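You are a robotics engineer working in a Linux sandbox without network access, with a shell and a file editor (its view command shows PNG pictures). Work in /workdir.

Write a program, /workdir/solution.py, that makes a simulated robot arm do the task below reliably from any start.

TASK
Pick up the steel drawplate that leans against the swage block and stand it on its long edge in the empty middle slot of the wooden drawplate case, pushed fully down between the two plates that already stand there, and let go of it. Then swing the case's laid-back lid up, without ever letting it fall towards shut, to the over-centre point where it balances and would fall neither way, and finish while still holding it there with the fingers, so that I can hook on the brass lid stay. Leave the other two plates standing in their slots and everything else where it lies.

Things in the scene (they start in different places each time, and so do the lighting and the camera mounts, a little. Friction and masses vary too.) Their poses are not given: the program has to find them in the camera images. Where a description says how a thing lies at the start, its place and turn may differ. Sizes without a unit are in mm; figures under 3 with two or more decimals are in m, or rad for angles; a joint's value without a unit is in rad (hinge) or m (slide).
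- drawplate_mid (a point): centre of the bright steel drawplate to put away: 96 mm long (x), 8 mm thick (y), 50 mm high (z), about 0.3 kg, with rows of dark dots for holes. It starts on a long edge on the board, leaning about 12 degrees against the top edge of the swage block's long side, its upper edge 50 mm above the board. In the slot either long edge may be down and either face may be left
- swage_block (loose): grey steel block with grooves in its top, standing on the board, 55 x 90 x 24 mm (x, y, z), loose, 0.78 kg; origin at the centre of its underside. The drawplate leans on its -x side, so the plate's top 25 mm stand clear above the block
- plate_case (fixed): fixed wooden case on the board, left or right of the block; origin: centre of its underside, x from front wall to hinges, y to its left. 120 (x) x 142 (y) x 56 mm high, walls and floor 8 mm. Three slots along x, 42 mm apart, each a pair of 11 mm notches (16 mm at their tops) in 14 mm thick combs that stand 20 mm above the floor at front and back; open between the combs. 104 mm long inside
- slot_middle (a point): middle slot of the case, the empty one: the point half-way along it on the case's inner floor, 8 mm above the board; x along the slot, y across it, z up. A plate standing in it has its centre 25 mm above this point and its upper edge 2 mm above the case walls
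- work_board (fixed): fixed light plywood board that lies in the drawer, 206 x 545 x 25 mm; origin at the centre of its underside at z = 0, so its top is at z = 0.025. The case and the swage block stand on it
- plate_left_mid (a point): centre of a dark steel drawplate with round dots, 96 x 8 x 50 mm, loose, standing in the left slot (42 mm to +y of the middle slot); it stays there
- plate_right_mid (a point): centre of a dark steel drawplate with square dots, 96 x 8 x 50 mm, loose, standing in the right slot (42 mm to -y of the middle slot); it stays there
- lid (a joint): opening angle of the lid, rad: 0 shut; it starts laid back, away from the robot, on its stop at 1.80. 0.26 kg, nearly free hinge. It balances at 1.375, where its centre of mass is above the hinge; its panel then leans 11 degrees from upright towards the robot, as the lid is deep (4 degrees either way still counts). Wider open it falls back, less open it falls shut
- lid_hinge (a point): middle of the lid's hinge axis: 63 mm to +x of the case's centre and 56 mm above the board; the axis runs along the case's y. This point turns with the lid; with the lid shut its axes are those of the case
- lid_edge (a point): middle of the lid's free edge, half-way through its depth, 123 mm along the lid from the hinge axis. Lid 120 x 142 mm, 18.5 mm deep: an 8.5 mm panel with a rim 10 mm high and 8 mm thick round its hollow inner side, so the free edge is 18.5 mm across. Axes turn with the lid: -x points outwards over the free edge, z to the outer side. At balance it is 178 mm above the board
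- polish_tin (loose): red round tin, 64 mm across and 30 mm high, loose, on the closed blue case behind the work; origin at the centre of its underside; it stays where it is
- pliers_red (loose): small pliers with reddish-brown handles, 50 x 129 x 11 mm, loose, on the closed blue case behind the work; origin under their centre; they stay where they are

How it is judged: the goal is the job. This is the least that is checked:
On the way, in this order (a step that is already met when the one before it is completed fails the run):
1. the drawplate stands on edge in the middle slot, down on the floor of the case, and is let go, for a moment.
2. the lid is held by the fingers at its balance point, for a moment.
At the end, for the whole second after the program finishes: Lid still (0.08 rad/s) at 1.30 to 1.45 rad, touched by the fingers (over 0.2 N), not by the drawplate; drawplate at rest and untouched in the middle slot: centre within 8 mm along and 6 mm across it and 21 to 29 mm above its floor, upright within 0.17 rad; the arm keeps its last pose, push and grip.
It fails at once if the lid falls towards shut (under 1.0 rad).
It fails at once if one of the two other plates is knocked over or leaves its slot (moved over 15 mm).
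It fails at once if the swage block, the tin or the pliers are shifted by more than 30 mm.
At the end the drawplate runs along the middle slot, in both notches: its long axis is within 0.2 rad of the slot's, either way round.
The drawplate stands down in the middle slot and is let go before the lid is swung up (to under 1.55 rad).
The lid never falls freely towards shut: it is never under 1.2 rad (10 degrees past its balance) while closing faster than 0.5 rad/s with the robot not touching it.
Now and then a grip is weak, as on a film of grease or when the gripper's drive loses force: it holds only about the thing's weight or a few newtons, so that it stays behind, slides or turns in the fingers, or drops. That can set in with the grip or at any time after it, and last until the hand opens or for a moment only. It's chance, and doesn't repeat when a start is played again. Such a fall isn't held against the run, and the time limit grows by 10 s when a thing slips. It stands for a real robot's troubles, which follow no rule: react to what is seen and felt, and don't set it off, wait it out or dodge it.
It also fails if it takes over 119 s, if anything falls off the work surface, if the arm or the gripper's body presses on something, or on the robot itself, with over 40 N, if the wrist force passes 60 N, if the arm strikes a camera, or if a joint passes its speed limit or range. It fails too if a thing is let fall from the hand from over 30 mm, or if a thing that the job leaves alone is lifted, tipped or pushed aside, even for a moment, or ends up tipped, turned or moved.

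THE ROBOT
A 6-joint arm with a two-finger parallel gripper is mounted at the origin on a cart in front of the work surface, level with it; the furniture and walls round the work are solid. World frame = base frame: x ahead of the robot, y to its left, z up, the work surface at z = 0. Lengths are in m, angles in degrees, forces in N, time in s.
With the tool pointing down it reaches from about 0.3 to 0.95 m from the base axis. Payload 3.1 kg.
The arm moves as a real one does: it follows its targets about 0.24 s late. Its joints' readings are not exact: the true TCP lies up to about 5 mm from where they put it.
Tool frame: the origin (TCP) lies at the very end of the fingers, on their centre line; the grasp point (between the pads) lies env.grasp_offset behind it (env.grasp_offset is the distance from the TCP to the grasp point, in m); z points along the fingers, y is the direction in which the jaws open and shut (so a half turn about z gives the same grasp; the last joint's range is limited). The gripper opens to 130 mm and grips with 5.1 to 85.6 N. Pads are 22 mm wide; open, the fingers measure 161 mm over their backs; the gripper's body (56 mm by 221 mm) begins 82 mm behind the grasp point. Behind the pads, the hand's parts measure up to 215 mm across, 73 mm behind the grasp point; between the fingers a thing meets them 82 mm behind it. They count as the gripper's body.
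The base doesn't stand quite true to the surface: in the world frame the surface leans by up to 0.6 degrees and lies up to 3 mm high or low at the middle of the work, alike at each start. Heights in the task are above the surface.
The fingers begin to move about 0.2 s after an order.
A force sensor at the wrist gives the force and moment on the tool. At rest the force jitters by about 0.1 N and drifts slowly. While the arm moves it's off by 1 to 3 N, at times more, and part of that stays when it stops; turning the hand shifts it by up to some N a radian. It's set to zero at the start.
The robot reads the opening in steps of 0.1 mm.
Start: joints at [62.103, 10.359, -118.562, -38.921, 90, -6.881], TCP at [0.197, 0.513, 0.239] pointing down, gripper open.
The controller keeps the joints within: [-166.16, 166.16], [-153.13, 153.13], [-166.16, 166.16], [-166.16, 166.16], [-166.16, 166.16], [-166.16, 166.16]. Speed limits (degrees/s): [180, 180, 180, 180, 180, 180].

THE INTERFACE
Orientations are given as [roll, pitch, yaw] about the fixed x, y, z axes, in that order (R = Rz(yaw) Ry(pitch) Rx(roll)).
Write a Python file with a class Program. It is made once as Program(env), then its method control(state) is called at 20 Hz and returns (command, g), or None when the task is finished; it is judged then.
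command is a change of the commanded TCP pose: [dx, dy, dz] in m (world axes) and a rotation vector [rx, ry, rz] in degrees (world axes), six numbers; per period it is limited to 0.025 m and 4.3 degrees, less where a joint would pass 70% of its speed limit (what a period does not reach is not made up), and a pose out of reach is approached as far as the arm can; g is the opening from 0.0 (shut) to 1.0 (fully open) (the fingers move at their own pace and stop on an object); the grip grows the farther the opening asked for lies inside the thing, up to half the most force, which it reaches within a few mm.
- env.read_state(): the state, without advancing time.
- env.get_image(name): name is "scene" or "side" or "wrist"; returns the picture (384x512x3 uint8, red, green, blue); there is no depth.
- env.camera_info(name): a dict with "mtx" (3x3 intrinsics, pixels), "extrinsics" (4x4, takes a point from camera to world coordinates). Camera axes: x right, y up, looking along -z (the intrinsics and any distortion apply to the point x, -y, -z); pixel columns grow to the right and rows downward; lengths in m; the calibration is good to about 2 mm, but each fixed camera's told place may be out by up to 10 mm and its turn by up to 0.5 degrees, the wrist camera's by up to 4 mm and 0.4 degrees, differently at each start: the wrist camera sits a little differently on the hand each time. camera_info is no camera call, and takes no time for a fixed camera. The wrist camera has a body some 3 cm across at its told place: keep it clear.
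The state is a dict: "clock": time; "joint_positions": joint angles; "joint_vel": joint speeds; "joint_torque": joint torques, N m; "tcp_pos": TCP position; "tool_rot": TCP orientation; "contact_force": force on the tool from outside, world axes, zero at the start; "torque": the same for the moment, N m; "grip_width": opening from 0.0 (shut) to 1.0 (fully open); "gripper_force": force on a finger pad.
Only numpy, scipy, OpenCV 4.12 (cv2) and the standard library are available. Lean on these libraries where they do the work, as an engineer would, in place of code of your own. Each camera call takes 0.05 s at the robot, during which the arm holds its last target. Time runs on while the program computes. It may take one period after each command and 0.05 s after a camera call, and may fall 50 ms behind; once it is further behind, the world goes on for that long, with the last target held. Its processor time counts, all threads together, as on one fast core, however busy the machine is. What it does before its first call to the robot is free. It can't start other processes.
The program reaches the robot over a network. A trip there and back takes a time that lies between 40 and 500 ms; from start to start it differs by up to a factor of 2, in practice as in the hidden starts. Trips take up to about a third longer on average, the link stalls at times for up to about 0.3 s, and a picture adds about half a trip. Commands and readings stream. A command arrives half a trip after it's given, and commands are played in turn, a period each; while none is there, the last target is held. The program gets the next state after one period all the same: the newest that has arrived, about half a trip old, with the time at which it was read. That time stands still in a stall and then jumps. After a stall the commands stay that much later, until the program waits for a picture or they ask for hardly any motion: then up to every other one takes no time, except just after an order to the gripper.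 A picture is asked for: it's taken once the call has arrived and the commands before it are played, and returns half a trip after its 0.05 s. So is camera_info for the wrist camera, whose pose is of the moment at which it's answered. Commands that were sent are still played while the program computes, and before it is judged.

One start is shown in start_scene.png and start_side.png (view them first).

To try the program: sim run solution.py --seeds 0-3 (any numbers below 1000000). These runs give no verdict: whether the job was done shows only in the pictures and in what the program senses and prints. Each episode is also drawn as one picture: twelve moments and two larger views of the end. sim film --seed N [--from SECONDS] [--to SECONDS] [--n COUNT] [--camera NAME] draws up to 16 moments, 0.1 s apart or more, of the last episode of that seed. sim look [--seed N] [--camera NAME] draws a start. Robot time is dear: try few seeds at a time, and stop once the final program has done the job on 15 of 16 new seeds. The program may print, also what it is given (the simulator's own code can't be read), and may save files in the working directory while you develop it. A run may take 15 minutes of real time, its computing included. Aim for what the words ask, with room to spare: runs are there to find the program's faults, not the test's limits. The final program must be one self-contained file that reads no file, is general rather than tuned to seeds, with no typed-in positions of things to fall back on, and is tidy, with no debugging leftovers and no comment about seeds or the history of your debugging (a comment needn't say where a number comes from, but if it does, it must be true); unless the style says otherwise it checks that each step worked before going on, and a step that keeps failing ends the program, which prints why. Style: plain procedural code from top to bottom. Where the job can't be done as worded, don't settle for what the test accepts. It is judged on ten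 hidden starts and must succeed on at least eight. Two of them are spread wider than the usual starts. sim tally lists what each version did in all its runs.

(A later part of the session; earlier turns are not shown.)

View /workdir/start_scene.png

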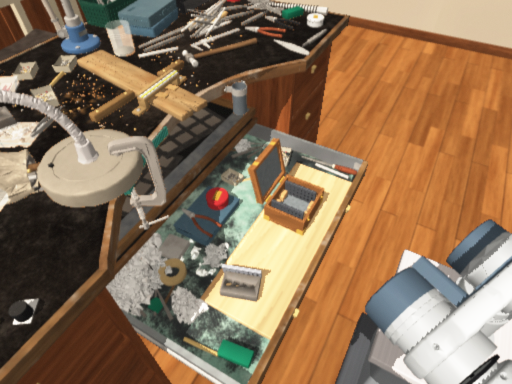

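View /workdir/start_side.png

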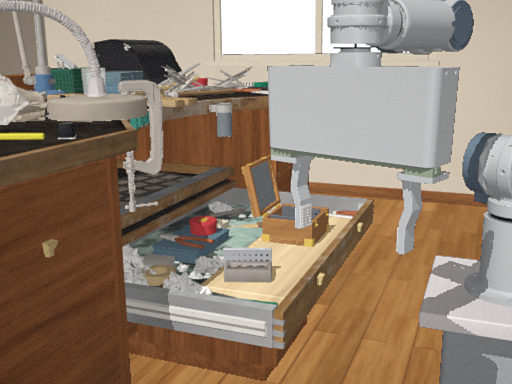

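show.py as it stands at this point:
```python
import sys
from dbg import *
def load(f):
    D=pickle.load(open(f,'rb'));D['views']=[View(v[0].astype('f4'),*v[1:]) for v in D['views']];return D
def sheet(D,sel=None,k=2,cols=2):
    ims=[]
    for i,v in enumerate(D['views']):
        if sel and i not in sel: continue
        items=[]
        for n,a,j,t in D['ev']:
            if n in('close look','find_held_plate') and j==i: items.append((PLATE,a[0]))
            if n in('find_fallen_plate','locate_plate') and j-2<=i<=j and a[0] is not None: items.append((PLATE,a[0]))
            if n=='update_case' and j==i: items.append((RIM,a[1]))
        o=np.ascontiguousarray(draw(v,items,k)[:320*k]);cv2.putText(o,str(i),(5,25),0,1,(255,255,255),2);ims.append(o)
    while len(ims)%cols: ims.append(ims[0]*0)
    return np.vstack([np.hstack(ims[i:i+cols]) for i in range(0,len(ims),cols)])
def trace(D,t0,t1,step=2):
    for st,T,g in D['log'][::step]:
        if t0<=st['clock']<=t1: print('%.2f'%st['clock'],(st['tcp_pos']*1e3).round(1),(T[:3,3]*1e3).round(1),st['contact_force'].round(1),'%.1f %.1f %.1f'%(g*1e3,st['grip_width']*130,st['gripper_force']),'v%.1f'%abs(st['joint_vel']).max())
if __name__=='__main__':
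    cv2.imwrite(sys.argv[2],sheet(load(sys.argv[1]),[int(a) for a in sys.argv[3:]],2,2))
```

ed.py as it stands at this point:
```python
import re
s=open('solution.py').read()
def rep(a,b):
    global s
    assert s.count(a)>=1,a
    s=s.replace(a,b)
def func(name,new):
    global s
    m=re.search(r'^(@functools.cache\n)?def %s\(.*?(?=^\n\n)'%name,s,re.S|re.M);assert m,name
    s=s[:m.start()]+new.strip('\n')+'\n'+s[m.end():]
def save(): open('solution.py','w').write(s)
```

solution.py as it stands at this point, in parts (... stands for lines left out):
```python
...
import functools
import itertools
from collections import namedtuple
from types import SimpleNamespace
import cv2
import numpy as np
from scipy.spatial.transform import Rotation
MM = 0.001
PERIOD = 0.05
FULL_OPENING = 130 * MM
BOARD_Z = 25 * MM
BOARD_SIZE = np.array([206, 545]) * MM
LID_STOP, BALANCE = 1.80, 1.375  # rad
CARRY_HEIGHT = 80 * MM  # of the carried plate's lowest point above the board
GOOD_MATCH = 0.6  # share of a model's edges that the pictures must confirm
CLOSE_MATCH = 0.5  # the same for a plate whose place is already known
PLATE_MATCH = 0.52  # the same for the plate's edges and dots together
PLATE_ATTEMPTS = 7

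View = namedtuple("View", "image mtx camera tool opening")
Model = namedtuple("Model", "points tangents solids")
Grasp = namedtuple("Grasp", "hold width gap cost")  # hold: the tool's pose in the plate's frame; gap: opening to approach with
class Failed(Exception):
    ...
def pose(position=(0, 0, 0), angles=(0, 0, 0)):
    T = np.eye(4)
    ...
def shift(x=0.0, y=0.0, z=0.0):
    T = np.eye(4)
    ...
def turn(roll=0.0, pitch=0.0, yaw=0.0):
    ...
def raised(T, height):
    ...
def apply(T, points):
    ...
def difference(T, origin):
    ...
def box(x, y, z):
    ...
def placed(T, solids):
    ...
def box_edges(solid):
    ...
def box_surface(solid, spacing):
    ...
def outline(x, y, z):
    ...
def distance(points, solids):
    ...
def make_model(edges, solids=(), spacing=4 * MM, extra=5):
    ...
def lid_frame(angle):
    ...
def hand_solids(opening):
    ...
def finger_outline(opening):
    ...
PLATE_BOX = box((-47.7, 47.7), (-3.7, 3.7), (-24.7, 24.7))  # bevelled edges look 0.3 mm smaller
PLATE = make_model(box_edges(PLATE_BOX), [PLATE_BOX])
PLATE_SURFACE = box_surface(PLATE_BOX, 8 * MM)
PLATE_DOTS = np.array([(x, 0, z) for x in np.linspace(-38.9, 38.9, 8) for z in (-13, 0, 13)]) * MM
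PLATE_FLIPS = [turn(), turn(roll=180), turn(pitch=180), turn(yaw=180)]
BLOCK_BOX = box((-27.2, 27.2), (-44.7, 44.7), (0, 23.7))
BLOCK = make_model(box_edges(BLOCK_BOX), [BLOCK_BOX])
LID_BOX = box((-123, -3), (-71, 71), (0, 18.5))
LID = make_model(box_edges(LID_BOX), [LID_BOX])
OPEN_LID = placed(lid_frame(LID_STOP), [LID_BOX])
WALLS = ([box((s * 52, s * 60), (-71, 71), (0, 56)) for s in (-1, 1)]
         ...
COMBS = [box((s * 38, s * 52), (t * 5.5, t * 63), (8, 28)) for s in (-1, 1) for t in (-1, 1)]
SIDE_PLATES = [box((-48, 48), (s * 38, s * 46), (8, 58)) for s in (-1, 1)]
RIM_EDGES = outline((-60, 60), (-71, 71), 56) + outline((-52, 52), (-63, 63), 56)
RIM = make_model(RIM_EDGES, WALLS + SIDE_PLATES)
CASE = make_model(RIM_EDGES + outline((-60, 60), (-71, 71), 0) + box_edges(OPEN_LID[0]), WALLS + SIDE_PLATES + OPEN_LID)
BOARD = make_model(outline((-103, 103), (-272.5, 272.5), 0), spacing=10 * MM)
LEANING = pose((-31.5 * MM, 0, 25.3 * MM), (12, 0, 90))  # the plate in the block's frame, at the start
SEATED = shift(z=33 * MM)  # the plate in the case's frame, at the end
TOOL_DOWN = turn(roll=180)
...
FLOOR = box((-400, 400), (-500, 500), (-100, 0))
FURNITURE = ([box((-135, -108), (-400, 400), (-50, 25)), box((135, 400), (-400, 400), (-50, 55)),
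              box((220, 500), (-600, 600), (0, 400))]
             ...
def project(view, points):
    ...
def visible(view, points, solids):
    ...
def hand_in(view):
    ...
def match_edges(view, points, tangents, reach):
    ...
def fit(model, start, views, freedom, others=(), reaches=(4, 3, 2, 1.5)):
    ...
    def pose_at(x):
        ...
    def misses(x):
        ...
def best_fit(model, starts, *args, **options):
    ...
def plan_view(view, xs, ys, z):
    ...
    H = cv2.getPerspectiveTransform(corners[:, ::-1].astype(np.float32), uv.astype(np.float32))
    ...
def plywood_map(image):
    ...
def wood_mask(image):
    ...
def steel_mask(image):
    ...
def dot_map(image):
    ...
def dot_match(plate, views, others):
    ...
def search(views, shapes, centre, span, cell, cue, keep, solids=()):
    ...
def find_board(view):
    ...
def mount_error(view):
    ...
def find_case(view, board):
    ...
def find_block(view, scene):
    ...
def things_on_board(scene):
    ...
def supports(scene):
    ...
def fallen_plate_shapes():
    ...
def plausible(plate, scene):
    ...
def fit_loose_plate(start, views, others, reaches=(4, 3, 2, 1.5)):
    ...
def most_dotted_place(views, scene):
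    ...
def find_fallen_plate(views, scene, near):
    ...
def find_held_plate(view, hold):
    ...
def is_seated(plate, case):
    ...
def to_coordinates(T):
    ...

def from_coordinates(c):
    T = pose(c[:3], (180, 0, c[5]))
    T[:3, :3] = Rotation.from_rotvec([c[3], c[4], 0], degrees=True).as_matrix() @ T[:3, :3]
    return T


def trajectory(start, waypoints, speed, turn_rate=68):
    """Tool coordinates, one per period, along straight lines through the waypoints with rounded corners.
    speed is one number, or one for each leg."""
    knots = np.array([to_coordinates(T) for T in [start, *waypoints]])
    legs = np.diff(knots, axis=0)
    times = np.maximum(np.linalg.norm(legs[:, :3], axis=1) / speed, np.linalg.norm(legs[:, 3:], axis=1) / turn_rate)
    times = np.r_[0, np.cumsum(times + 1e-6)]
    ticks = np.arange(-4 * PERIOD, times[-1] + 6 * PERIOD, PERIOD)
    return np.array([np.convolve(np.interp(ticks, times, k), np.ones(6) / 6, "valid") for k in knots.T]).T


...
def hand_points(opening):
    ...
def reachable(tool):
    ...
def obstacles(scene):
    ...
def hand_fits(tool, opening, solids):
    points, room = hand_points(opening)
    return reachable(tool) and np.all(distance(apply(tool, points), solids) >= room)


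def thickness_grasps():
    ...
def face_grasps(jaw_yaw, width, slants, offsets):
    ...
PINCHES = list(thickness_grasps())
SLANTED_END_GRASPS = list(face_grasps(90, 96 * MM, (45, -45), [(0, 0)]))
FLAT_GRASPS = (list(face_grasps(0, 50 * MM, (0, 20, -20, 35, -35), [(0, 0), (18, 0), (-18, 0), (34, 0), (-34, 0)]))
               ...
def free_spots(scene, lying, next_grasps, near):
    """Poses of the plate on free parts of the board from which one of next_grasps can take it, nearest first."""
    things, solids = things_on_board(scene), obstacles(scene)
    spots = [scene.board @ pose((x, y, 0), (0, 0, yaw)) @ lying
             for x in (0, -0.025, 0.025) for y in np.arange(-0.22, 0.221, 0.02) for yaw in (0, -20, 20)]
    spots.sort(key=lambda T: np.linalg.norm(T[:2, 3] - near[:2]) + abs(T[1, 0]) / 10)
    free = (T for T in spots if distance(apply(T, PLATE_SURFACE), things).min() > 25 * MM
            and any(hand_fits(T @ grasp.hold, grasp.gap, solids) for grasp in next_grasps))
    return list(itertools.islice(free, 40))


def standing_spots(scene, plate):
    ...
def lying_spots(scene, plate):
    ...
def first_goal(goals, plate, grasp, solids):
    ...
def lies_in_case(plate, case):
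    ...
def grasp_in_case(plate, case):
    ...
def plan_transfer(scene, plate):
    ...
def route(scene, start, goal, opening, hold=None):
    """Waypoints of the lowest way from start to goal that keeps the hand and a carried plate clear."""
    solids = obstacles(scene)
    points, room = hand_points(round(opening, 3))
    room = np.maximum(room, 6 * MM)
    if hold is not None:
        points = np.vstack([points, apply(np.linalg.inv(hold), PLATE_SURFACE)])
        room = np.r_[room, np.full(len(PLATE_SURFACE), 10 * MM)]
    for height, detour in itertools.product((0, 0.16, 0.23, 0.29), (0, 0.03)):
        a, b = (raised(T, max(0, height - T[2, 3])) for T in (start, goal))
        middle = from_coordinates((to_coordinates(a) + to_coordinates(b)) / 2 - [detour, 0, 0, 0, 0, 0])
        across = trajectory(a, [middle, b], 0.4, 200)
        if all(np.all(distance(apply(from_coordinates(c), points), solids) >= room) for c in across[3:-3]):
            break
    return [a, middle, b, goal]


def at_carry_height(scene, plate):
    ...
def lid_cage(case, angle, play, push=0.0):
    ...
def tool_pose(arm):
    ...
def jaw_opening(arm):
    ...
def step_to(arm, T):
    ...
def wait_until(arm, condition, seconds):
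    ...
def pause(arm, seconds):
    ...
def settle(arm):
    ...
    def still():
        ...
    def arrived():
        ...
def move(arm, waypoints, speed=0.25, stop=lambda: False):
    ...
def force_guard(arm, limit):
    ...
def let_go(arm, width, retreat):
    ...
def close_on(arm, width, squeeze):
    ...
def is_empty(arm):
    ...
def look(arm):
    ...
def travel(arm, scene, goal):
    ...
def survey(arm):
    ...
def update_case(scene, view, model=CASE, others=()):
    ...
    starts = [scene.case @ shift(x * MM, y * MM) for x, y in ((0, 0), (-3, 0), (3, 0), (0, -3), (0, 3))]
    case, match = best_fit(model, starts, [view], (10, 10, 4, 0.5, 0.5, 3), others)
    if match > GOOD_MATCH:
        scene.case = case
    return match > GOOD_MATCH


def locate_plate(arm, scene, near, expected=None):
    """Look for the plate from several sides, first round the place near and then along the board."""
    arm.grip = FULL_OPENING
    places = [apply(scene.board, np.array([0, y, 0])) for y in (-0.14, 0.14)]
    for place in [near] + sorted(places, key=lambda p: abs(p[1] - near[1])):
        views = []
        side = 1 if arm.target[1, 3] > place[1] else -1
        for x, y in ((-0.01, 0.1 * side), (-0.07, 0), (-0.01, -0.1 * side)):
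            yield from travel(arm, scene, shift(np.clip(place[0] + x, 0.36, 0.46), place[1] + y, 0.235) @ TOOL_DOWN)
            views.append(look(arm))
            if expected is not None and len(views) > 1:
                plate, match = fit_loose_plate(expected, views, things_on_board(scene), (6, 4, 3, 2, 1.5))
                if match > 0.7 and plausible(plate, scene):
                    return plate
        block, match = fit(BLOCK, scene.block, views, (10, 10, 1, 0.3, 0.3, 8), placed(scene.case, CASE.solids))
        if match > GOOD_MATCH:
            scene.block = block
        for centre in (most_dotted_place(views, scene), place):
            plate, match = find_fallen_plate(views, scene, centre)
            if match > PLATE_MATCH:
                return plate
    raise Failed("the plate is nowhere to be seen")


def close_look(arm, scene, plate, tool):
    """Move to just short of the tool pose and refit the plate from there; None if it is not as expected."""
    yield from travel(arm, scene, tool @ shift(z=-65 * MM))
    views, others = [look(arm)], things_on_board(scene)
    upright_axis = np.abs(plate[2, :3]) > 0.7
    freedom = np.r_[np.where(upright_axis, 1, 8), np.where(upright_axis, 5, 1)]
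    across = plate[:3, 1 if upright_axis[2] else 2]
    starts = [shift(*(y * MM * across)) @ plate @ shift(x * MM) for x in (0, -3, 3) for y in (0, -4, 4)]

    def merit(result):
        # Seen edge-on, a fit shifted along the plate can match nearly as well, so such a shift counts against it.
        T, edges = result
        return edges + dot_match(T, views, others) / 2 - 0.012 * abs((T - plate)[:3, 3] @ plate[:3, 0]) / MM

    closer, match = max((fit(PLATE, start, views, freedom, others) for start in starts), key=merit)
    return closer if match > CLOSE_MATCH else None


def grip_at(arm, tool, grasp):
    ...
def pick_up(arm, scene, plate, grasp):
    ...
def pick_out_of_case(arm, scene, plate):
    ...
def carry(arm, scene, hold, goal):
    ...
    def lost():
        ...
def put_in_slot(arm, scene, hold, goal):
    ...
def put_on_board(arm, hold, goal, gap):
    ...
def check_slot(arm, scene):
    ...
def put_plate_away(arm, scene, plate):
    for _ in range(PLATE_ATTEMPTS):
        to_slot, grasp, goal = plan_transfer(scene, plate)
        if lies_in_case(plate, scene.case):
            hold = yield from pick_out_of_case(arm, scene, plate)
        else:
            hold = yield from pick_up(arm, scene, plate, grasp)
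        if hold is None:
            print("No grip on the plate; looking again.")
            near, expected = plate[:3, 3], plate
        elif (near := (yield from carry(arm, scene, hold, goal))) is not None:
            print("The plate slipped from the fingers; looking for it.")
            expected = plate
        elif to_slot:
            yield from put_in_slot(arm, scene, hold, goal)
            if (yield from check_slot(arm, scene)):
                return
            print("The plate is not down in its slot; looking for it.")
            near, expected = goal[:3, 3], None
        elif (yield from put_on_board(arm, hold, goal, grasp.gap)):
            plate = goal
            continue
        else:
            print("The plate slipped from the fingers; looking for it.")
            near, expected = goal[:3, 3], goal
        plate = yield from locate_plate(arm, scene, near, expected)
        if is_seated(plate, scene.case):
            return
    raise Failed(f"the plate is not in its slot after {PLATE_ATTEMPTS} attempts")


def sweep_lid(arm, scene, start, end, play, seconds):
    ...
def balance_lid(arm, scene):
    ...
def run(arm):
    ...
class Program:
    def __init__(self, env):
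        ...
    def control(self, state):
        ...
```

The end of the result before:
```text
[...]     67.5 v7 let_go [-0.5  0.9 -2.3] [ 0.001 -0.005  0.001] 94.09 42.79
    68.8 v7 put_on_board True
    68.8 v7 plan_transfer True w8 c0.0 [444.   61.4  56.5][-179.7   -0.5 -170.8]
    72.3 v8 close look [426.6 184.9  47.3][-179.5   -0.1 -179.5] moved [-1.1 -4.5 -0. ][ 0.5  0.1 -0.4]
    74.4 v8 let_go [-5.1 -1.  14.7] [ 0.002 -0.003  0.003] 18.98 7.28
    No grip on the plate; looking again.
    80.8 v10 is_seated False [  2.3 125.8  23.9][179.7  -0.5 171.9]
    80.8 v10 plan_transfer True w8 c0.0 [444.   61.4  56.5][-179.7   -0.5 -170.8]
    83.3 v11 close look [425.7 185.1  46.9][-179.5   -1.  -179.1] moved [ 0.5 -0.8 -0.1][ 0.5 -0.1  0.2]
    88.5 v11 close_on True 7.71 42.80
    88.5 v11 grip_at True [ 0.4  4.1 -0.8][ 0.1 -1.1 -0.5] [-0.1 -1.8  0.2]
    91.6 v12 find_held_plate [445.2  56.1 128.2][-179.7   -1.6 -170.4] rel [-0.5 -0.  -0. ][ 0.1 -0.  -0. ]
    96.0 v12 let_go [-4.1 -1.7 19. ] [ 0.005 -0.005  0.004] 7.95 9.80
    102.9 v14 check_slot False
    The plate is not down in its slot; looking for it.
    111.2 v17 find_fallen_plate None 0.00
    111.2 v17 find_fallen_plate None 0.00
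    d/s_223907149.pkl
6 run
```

```bash
cd /workdir; sim film --seed 44 --from 43 --to 49.3 --n 8 --camera side; python3 -c "
from show import *
a=sheet(load('d/s_223805643.pkl'),[2,3,4,9]);b=sheet(load('d/s_223767363.pkl'),[2,3]);cv2.imwrite('o.png',np.vstack([a,b]))
D=load('d/s_223907149.pkl')
for st,T,g in D['log'][::6]:
    if 39<st['clock']<53: print('%.1f'%st['clock'],st['joint_positions'].round(0),st['joint_vel'].round(0),to_coordinates(pose(st['tcp_pos'],st['tool_rot'])).round(3))
"
cat > t19.py <<'E'
from show import *
from scipy.optimize import least_squares
Q=[];T=[]
for f in glob.glob('d/s_*'):
    for st,_,g in pickle.load(open(f,'rb'))['log'][::40]: Q.append(st['joint_positions']);T.append(pose(st['tcp_pos'],st['tool_rot']))
Q=np.radians(Q);T=np.array(T);print(np.degrees(Q.min(0)),np.degrees(Q.max(0)))
def fk(p,q):
    d1,a2,a3,d4,d5,d6=p
    o=np.stack([np.cos(q[:,0]),np.sin(q[:,0]),0*q[:,0]],1);t=np.stack([-o[:,1],o[:,0],0*q[:,0]],1);z=np.array([0,0,1])
    dr=lambda a: np.sin(a)[:,None]*o+np.cos(a)[:,None]*z
    a=q[:,1];b=a-q[:,2];c=b+q[:,3]
    return d1*z+a2*dr(a)+a3*dr(b)+d4*t+d5*dr(c)+d6*T[:,:3,2]
r=least_squares(lambda p:(fk(p,Q)-T[:,:3,3]).ravel(),[.1,.4,.4,.06,.1,.3]);print(r.x,np.abs(r.fun).max())
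E
python3 t19.py
```

View /workdir/o.png

```text
picture: /workdir/pics/part_0_44.png
39.2 [  -1.   28. -148.  -86.   90.  -10.] [ 0.  0. -0.  0.  0.  0.] [ 0.432  0.059  0.059 -0.319  0.489  9.178]
39.5 [  -1.   28. -148.  -86.   90.  -10.] [ 0. -0.  0.  0. -0.  0.] [ 0.432  0.059  0.059 -0.326  0.489  9.172]
39.8 [  -1.   25. -148.  -82.   89.  -10.] [  1. -24.   4.  31.  -6.   0.] [ 0.43   0.056  0.071 -0.656  0.886  8.89 ]
40.1 [  -0.   17. -146.  -74.   89.   -9.] [  9. -15.  -1.  -0.  -0.  13.] [ 0.431  0.059  0.11  -0.88  -0.244  8.414]
40.4 [   6.   22. -152.  -92.   88.    1.] [  31.   43.  -27. -107.   -8.   43.] [ 0.431  0.104  0.119 -0.911 -9.145  5.348]
40.7 [  16.   37. -158. -124.   84.   13.] [ 27.  43. -10. -77. -13.  31.] [  0.425   0.162   0.109  -0.46  -19.895   1.56 ]
41.0 [  19.   43. -159. -135.   82.   17.] [  3.   5.  -1. -10.  -2.   3.] [  0.421   0.181   0.108  -0.085 -23.57    0.359]
41.3 [  19.   44. -159. -136.   82.   17.] [ 0.  0. -0. -1. -0. -0.] [  0.421   0.183   0.109   0.059 -24.03    0.457]
41.6 [  20.   44. -159. -136.   82.   17.] [ 0.  0. -0. -0.  0.  0.] [  0.42    0.184   0.109   0.09  -24.057   0.513]
41.9 [  20.   44. -159. -136.   82.   17.] [-0.  0. -0. -0.  0. -0.] [  0.42    0.184   0.109   0.091 -24.057   0.52 ]
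42.2 [  20.   45. -159. -137.   82.   17.] [ -0.  12.  -0. -13.  -0.  -0.] [  0.42    0.184   0.105   0.103 -24.09    0.54 ]
42.5 [  19.   50. -159. -142.   82.   17.] [ -0.  20.   3. -19.   0.  -0.] [  0.422   0.184   0.088   0.145 -24.254   0.513]
42.8 [  19.   56. -159. -148.   82.   17.] [ -0.  19.   2. -18.   0.   0.] [  0.421   0.184   0.067   0.102 -24.142   0.506]
43.1 [  19.   62. -158. -153.   82.   17.] [ -0.  17.   3. -14.   0.  -0.] [  0.421   0.184   0.045   0.1   -24.134   0.507]
43.4 [  19.   65. -158. -156.   82.   17.] [-0.  4.  1. -4. -0.  0.] [  0.421   0.184   0.032   0.067 -24.065   0.501]
43.7 [  19.   66. -158. -156.   82.   17.] [ 0.  0.  0. -0. -0. -0.] [  0.421   0.184   0.031   0.082 -24.086   0.516]
44.0 [  20.   66. -158. -156.   82.   17.] [ 0.  0.  0.  0.  0. -0.] [  0.42    0.184   0.03    0.092 -24.076   0.551]
44.3 [  20.   66. -158. -156.   82.   17.] [-0.  0.  0.  0. -0. -0.] [  0.42    0.184   0.03    0.092 -24.065   0.556]
44.6 [  20.   66. -158. -156.   82.   17.] [ 0.  0. -0. -0.  0. -0.] [  0.42    0.184   0.03    0.086 -24.059   0.556]
44.9 [  20.   66. -158. -156.   82.   17.] [ 0.  1.  0. -2. -0. -0.] [  0.421   0.184   0.029   0.115 -24.155   0.545]
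45.2 [  20.   66. -157. -157.   82.   17.] [ 1.  0.  0. -1. -1.  0.] [  0.421   0.184   0.029   0.034 -24.414   0.558]
45.5 [  20.   66. -157. -157.   82.   17.] [-0.  0.  0. -0.  0. -0.] [  0.421   0.184   0.029   0.018 -24.468   0.569]
45.8 [  20.   66. -157. -157.   82.   17.] [ 0. -0.  0. -0. -0. -0.] [  0.421   0.184   0.029   0.021 -24.47    0.568]
46.1 [  20.   66. -157. -157.   82.   17.] [ 0. -0. -0. -0.  0. -0.] [  0.421   0.184   0.029   0.019 -24.466   0.57 ]
46.4 [  20.   66. -157. -157.   82.   17.] [-0. -0.  0.  0.  0.  0.] [  0.421   0.184   0.029   0.021 -24.469   0.567]
46.7 [  20.   66. -157. -157.   82.   17.] [ 0. -0. -0.  0.  0. -1.] [  0.42    0.185   0.028   0.27  -24.264   0.847]
47.0 [  20.   66. -157. -157.   82.   17.] [-0. -3. -4.  4. -0. -2.] [  0.42    0.185   0.028   0.211 -24.147   0.889]
47.4 [  20.   61. -162. -155.   82.   18.] [  3. -15.  -9.   6.  -1.   2.] [  0.404   0.183   0.062   0.074 -24.064   0.525]
47.7 [  21.   58. -163. -154.   82.   19.] [-0. -5. -1.  4. -0.  0.] [  0.397   0.185   0.076   0.138 -24.043   0.676]
48.0 [  21.   50. -163. -146.   82.   19.] [ -0. -59.   1.  62.   0.   1.] [  0.397   0.183   0.098  -0.05  -23.773   0.516]
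48.3 [  22.   30. -160. -121.   80.   23.] [ 10. -59.  21.  95. -15.  41.] [  0.396   0.184   0.144  -1.926 -22.576  -3.254]
48.6 [  26.   18. -152.  -93.   74.   43.] [ 14. -21.  28.  80. -21.  73.] [  0.399   0.193   0.155  -9.273 -18.25  -18.547]
49.0 [  30.   15. -143.  -71.   68.   66.] [ 11.  -5.  30.  69. -18.  77.] [  0.404   0.203   0.156 -17.774 -13.512 -36.251]
49.2 [  33.   14. -134.  -52.   63.   88.] [  9.   4.  31.  63. -14.  77.] [  0.41    0.212   0.157 -26.127  -9.108 -53.536]
49.5 [  35.   17. -125.  -33.   59.  111.] [  7.  11.  33.  60. -11.  78.] [  0.416   0.222   0.158 -34.863  -4.523 -71.209]
49.8 [  37.   21. -117.  -21.   57.  130.] [ 3. 20. 10. 10. -5. 40.] [  0.421   0.231   0.147 -41.905  -1.022 -85.349]
50.1 [  37.   28. -118.  -25.   56.  136.] [  0.  16.  -5. -18.  -0.   4.] [  0.423   0.233   0.097 -43.98    0.045 -89.173]
50.4 [  37.   30. -118.  -28.   56.  136.] [ 0.  2. -0. -3. -0. -0.] [  0.425   0.235   0.08  -43.956  -0.119 -89.45 ]
50.8 [  37.   30. -118.  -28.   56.  136.] [ 0.  0. -0. -0. -0.  0.] [  0.426   0.235   0.078 -43.941  -0.152 -89.457]
51.6 [  37.   30. -118.  -28.   56.  136.] [ 0. -0.  0.  0. -0. -0.] [  0.426   0.235   0.078 -43.946  -0.15  -89.407]
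52.0 [  37.   30. -118.  -28.   56.  136.] [-0.  0. -0. -0. -0.  0.] [  0.426   0.235   0.078 -43.947  -0.15  -89.404]
52.3 [  37.   31. -119.  -30.   56.  135.] [ -4.   3.  -9. -15.  -3.  -5.] [  0.427   0.23    0.074 -43.861  -0.351 -89.366]
52.6 [  35.   32. -123.  -36.   55.  133.] [ -6.   6. -11. -20.  -3.  -7.] [  0.427   0.208   0.056 -44.031  -0.484 -89.036]
52.9 [  34.   33. -125.  -40.   54.  132.] [-2.  2. -4. -7. -1. -2.] [  0.427   0.194   0.044 -44.088  -0.474 -89.013]
[ -41.7436  -19.691  -159.816  -157.7537   44.2022 -128.1314] [  62.1925   66.702  -116.0475   -7.781   133.7673  135.9092]
[0.2408 0.4694 0.3491 0.0659 0.19   0.2446] 4.440892098500626e-16
```

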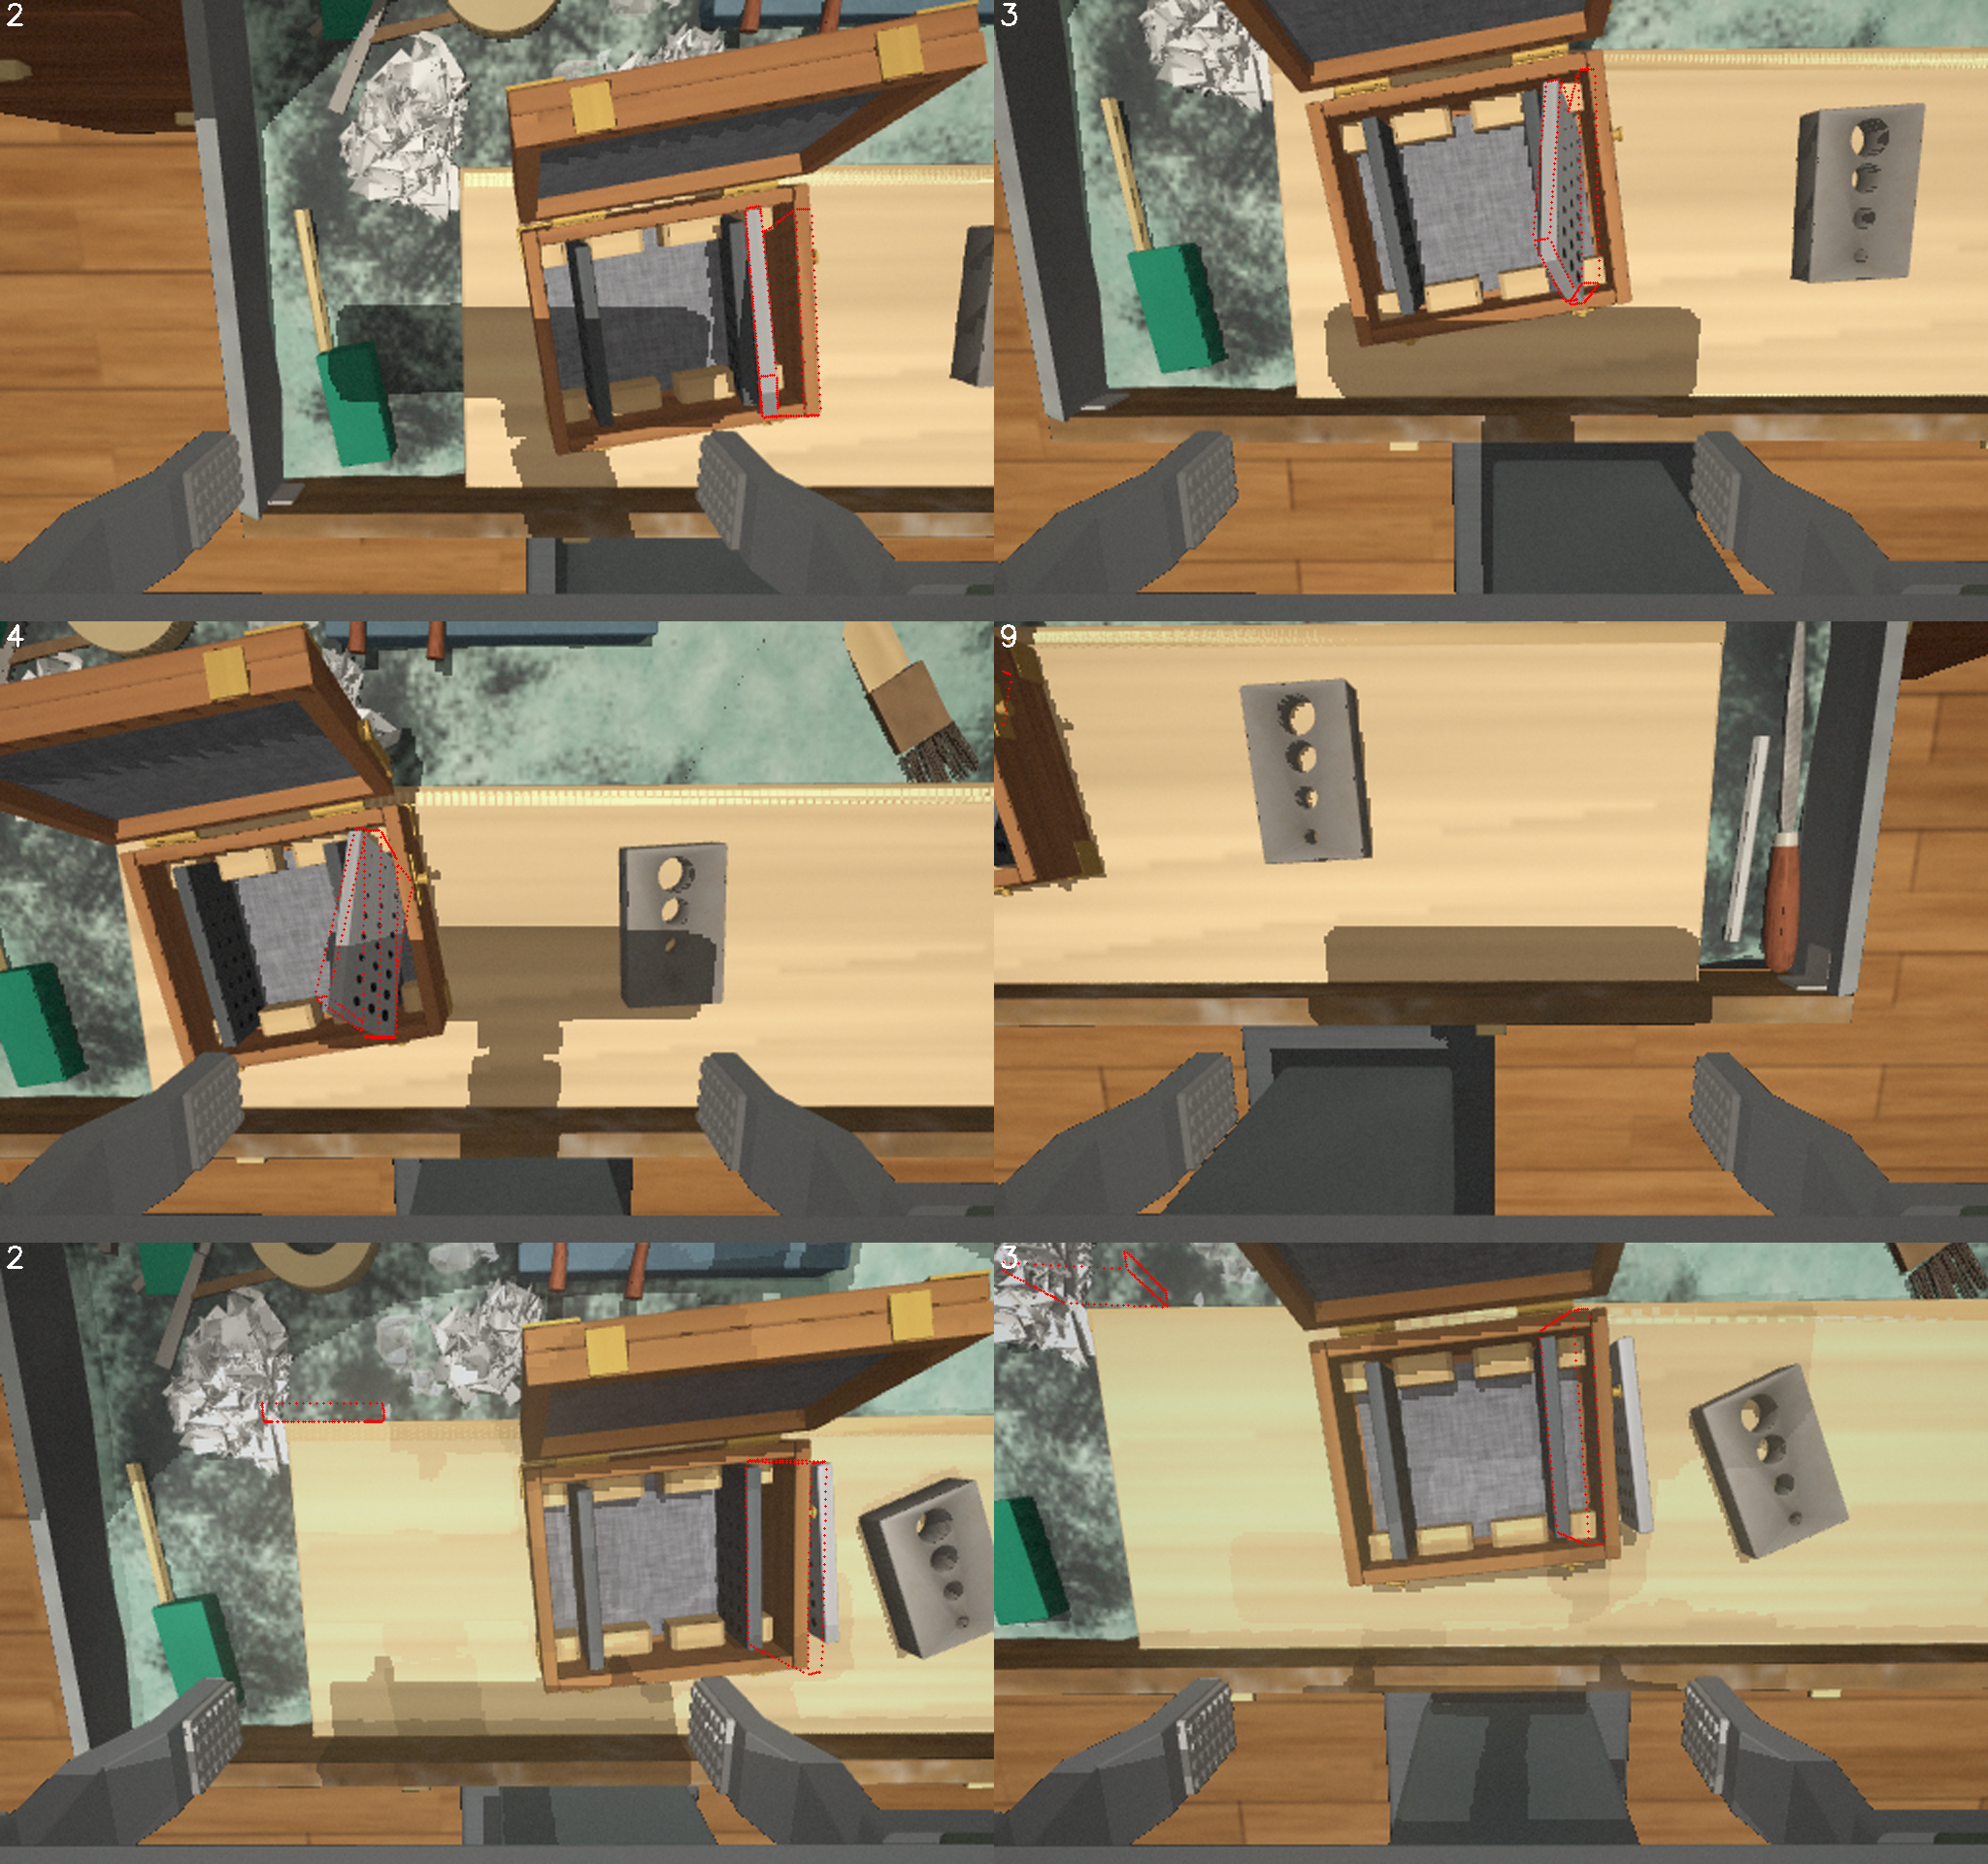

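View /workdir/pics/part_0_44.png

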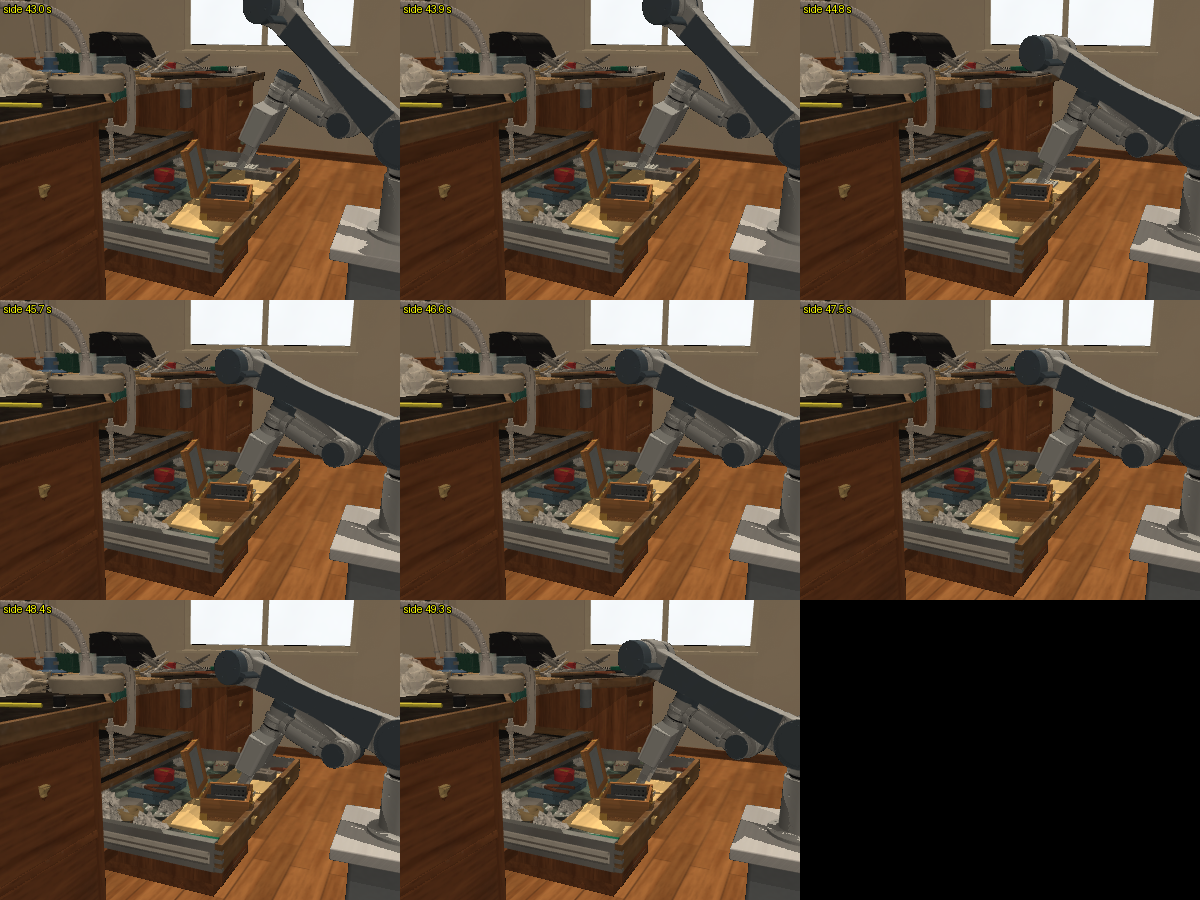

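```bash
cd /workdir; python3 - <<'E'
from ed import *
func('reachable','''
def joints_for(tool):
    """The joint angles that give this tool pose with the elbow up, from the arm's link lengths."""
    back = -tool[:3, 2]
    wrist = tool[:3, 3] + 0.2446 * back
    base = np.arctan2(wrist[1], wrist[0]) - np.arcsin(min(0.0659 / np.hypot(*wrist[:2]), 1))
    outward, across = np.array([np.cos(base), np.sin(base), 0]), np.array([-np.sin(base), np.cos(base), 0])
    link = np.cross(across, back)
    link /= np.linalg.norm(link)
    reach = wrist - 0.19 * link - [0, 0, 0.2408]
    out, up, upper, fore = reach @ outward, reach[2], 0.4694, 0.3491
    bend = np.arccos(np.clip((out ** 2 + up ** 2 - upper ** 2 - fore ** 2) / (2 * upper * fore), -1, 1))
    shoulder = np.arctan2(out, up) - np.arctan2(fore * np.sin(bend), upper + fore * np.cos(bend))
    return np.degrees([base, shoulder, -bend, np.arctan2(link @ outward, link[2]) - shoulder - bend,
                       np.arccos(back @ across), np.arctan2(np.cross(tool[:3, 0], link) @ back, tool[:3, 0] @ link)])


def reachable(tool):
    """Whether the arm can hold the tool so without folding into itself or nearing a joint's limit."""
    if -tool[2, 2] < np.cos(np.radians(52)) or abs(to_coordinates(tool)[5]) > 150:
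        return False
    joints = joints_for(tool)
    return joints[2] > -158 and joints[3] > -140 and abs(joints[5]) < 150
''')
func('trajectory','''
def trajectory(start, waypoints, speed, turn_rate=68, joint_rate=90):
    """Tool coordinates, one per period, along straight lines through the waypoints with rounded corners.
    speed is one number, or one for each leg."""
    pieces = 6
    knots = np.array([to_coordinates(T) for T in [start, *waypoints]])
    knots = np.vstack([np.linspace(a, b, pieces, endpoint=False) for a, b in zip(knots, knots[1:])] + [knots[-1]])
    legs = np.diff(knots, axis=0)
    joints = np.array([joints_for(from_coordinates(c)) for c in knots])
    times = np.max([np.linalg.norm(legs[:, :3], axis=1) / np.repeat(np.broadcast_to(speed, len(waypoints)), pieces),
                    np.linalg.norm(legs[:, 3:], axis=1) / turn_rate, np.abs(np.diff(joints, axis=0)).max(1) / joint_rate], axis=0)
    times = np.r_[0, np.cumsum(times + 1e-6)]
    ticks = np.arange(-4 * PERIOD, times[-1] + 6 * PERIOD, PERIOD)
    return np.array([np.convolve(np.interp(ticks, times, k), np.ones(6) / 6, "valid") for k in knots.T]).T
''')
rep('''    return reachable(tool) and np.all(distance(apply(tool, points), solids) >= room)''','''    return (reachable(tool) and reachable(tool @ shift(z=-STAND_OFF))
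            and np.all(distance(apply(tool, points), solids) >= room))''')
rep("tool @ shift(z=-65 * MM)","tool @ shift(z=-STAND_OFF)")
rep("GOOD_MATCH = 0.6","STAND_OFF = 65 * MM  # of the hand from its grasp, for the close look\nGOOD_MATCH = 0.6")
rep('''        across = trajectory(a, [middle, b], 0.4, 200)
        if all(np.all(distance(apply(from_coordinates(c), points), solids) >= room) for c in across[3:-3]):
''','''        across = [from_coordinates(c) for c in trajectory(a, [middle, b], 0.4, 200, 400)[3:-3]]
        if all(joints_for(T)[2] > -160 and np.all(distance(apply(T, points), solids) >= room) for T in across):
''')
rep("for x in (0, -0.025, 0.025) for y","for x in (0, -0.025, 0.025, 0.045) for y")
rep("    return list(itertools.islice(free, 40))","    return list(free)")
save()
E
OMP_NUM_THREADS=1 python3 - <<'E'
from show import *
import solution as S
e=[];lo=[]
for f in glob.glob('d/s_*'):
    L=pickle.load(open(f,'rb'))['log']
    for st,_,g in L[::40]: e.append(joints_for(pose(st['tcp_pos'],st['tool_rot']))-st['joint_positions'])
    if 700<len(L)<900: lo.append(np.min([st['joint_positions'][2:4] for st,_,g in L],0))
print(np.abs(e).max(0),np.min(lo,0))
for f in ['d/s_223281323.pkl','d/s_223278324.pkl','d/s_223380455.pkl','d/s_223349697.pkl','d/s_223376705.pkl','d/s_223907149.pkl']:
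    D=load(f);i,sc,a=D['loc'][0];P=[a for n,a,j,t in D['ev'] if n=='locate_plate'][0][0]
    t=time.time()
    try: n,g,goal=plan_transfer(sc,P);print(lies_in_case(P,sc.case),n,g.width,s6(goal),joints_for(goal@g.hold).round(),time.time()-t)
    except Failed as e: print(e)
D=load('d/s_223805643.pkl');i,sc,a=D['loc'][0];V=D['views'][2:5];o=things_on_board(sc)
rng=np.random.default_rng(0)
T,q=max((fit_loose_plate(sc.case@pose(rng.normal([0,-.05,.06],.005),(-15+rng.normal(0,6),25+rng.normal(0,6),rng.normal(0,4))),V,o,(6,4,3,2,1.5)) for i in range(100)),key=lambda r:r[1])
print(s6(np.linalg.inv(sc.case)@T),q,distance(apply(T,PLATE_SURFACE),supports(sc)).min(),distance(apply(T,PLATE_DOTS),supports(sc)).min(),most_dotted_place(V,sc),T[:3,3])
cv2.imwrite('o.png',np.vstack([np.hstack([draw(v,[(PLATE,T)],4,(T[:3,3],70)) for v in V]),np.hstack([draw(v._replace(image=np.dstack([dot_map(v.image)*255]*3)),[],4,(T[:3,3],70)) for v in V])]))
E
```

View /workdir/o.png

```text
[0.0063 0.0428 0.0117 0.0517 0.0025 0.0085] [-146.226   -84.6264]
True False 0.05 [484.9 146.5  29.5][ 90.    -0.   -19.73] [  17.   57. -149. -138.   75.   34.] 0.4539933204650879
True False 0.05 [ 467.2 -245.7   29. ][ 90.    -0.   -19.86] [ -39.   57. -148. -139.   98.  -17.] 0.30129551887512207
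True False 0.05 [ 444.1 -206.6   28.2][90.    0.    0.34] [ -33.   36. -141.  -86.   90.  -33.] 0.27266907691955566
False False 0.096 [441.1 153.6  28.7][  90.     -0.   -179.61] [  21.   34. -139.  -75.   71.  -68.] 0.7330594062805176
False False 0.096 [442.5  33.8  29.3][  90.      0.   -179.76] [   7.   37. -146.  -91.   70.  -83.] 0.6589088439941406
True False 0.05 [ 451.7 -230.5   26.3][90.    0.    0.17] [ -43.   57. -151. -138.  107.  -41.] 0.23722004890441895
[ -2.4 -49.   60.6][-16.31  31.91  -4.61] 0.41145045 -0.002114178376851491 0.0017634948068271988 [0.4447 0.0852] [0.4674 0.0807 0.0847]
```

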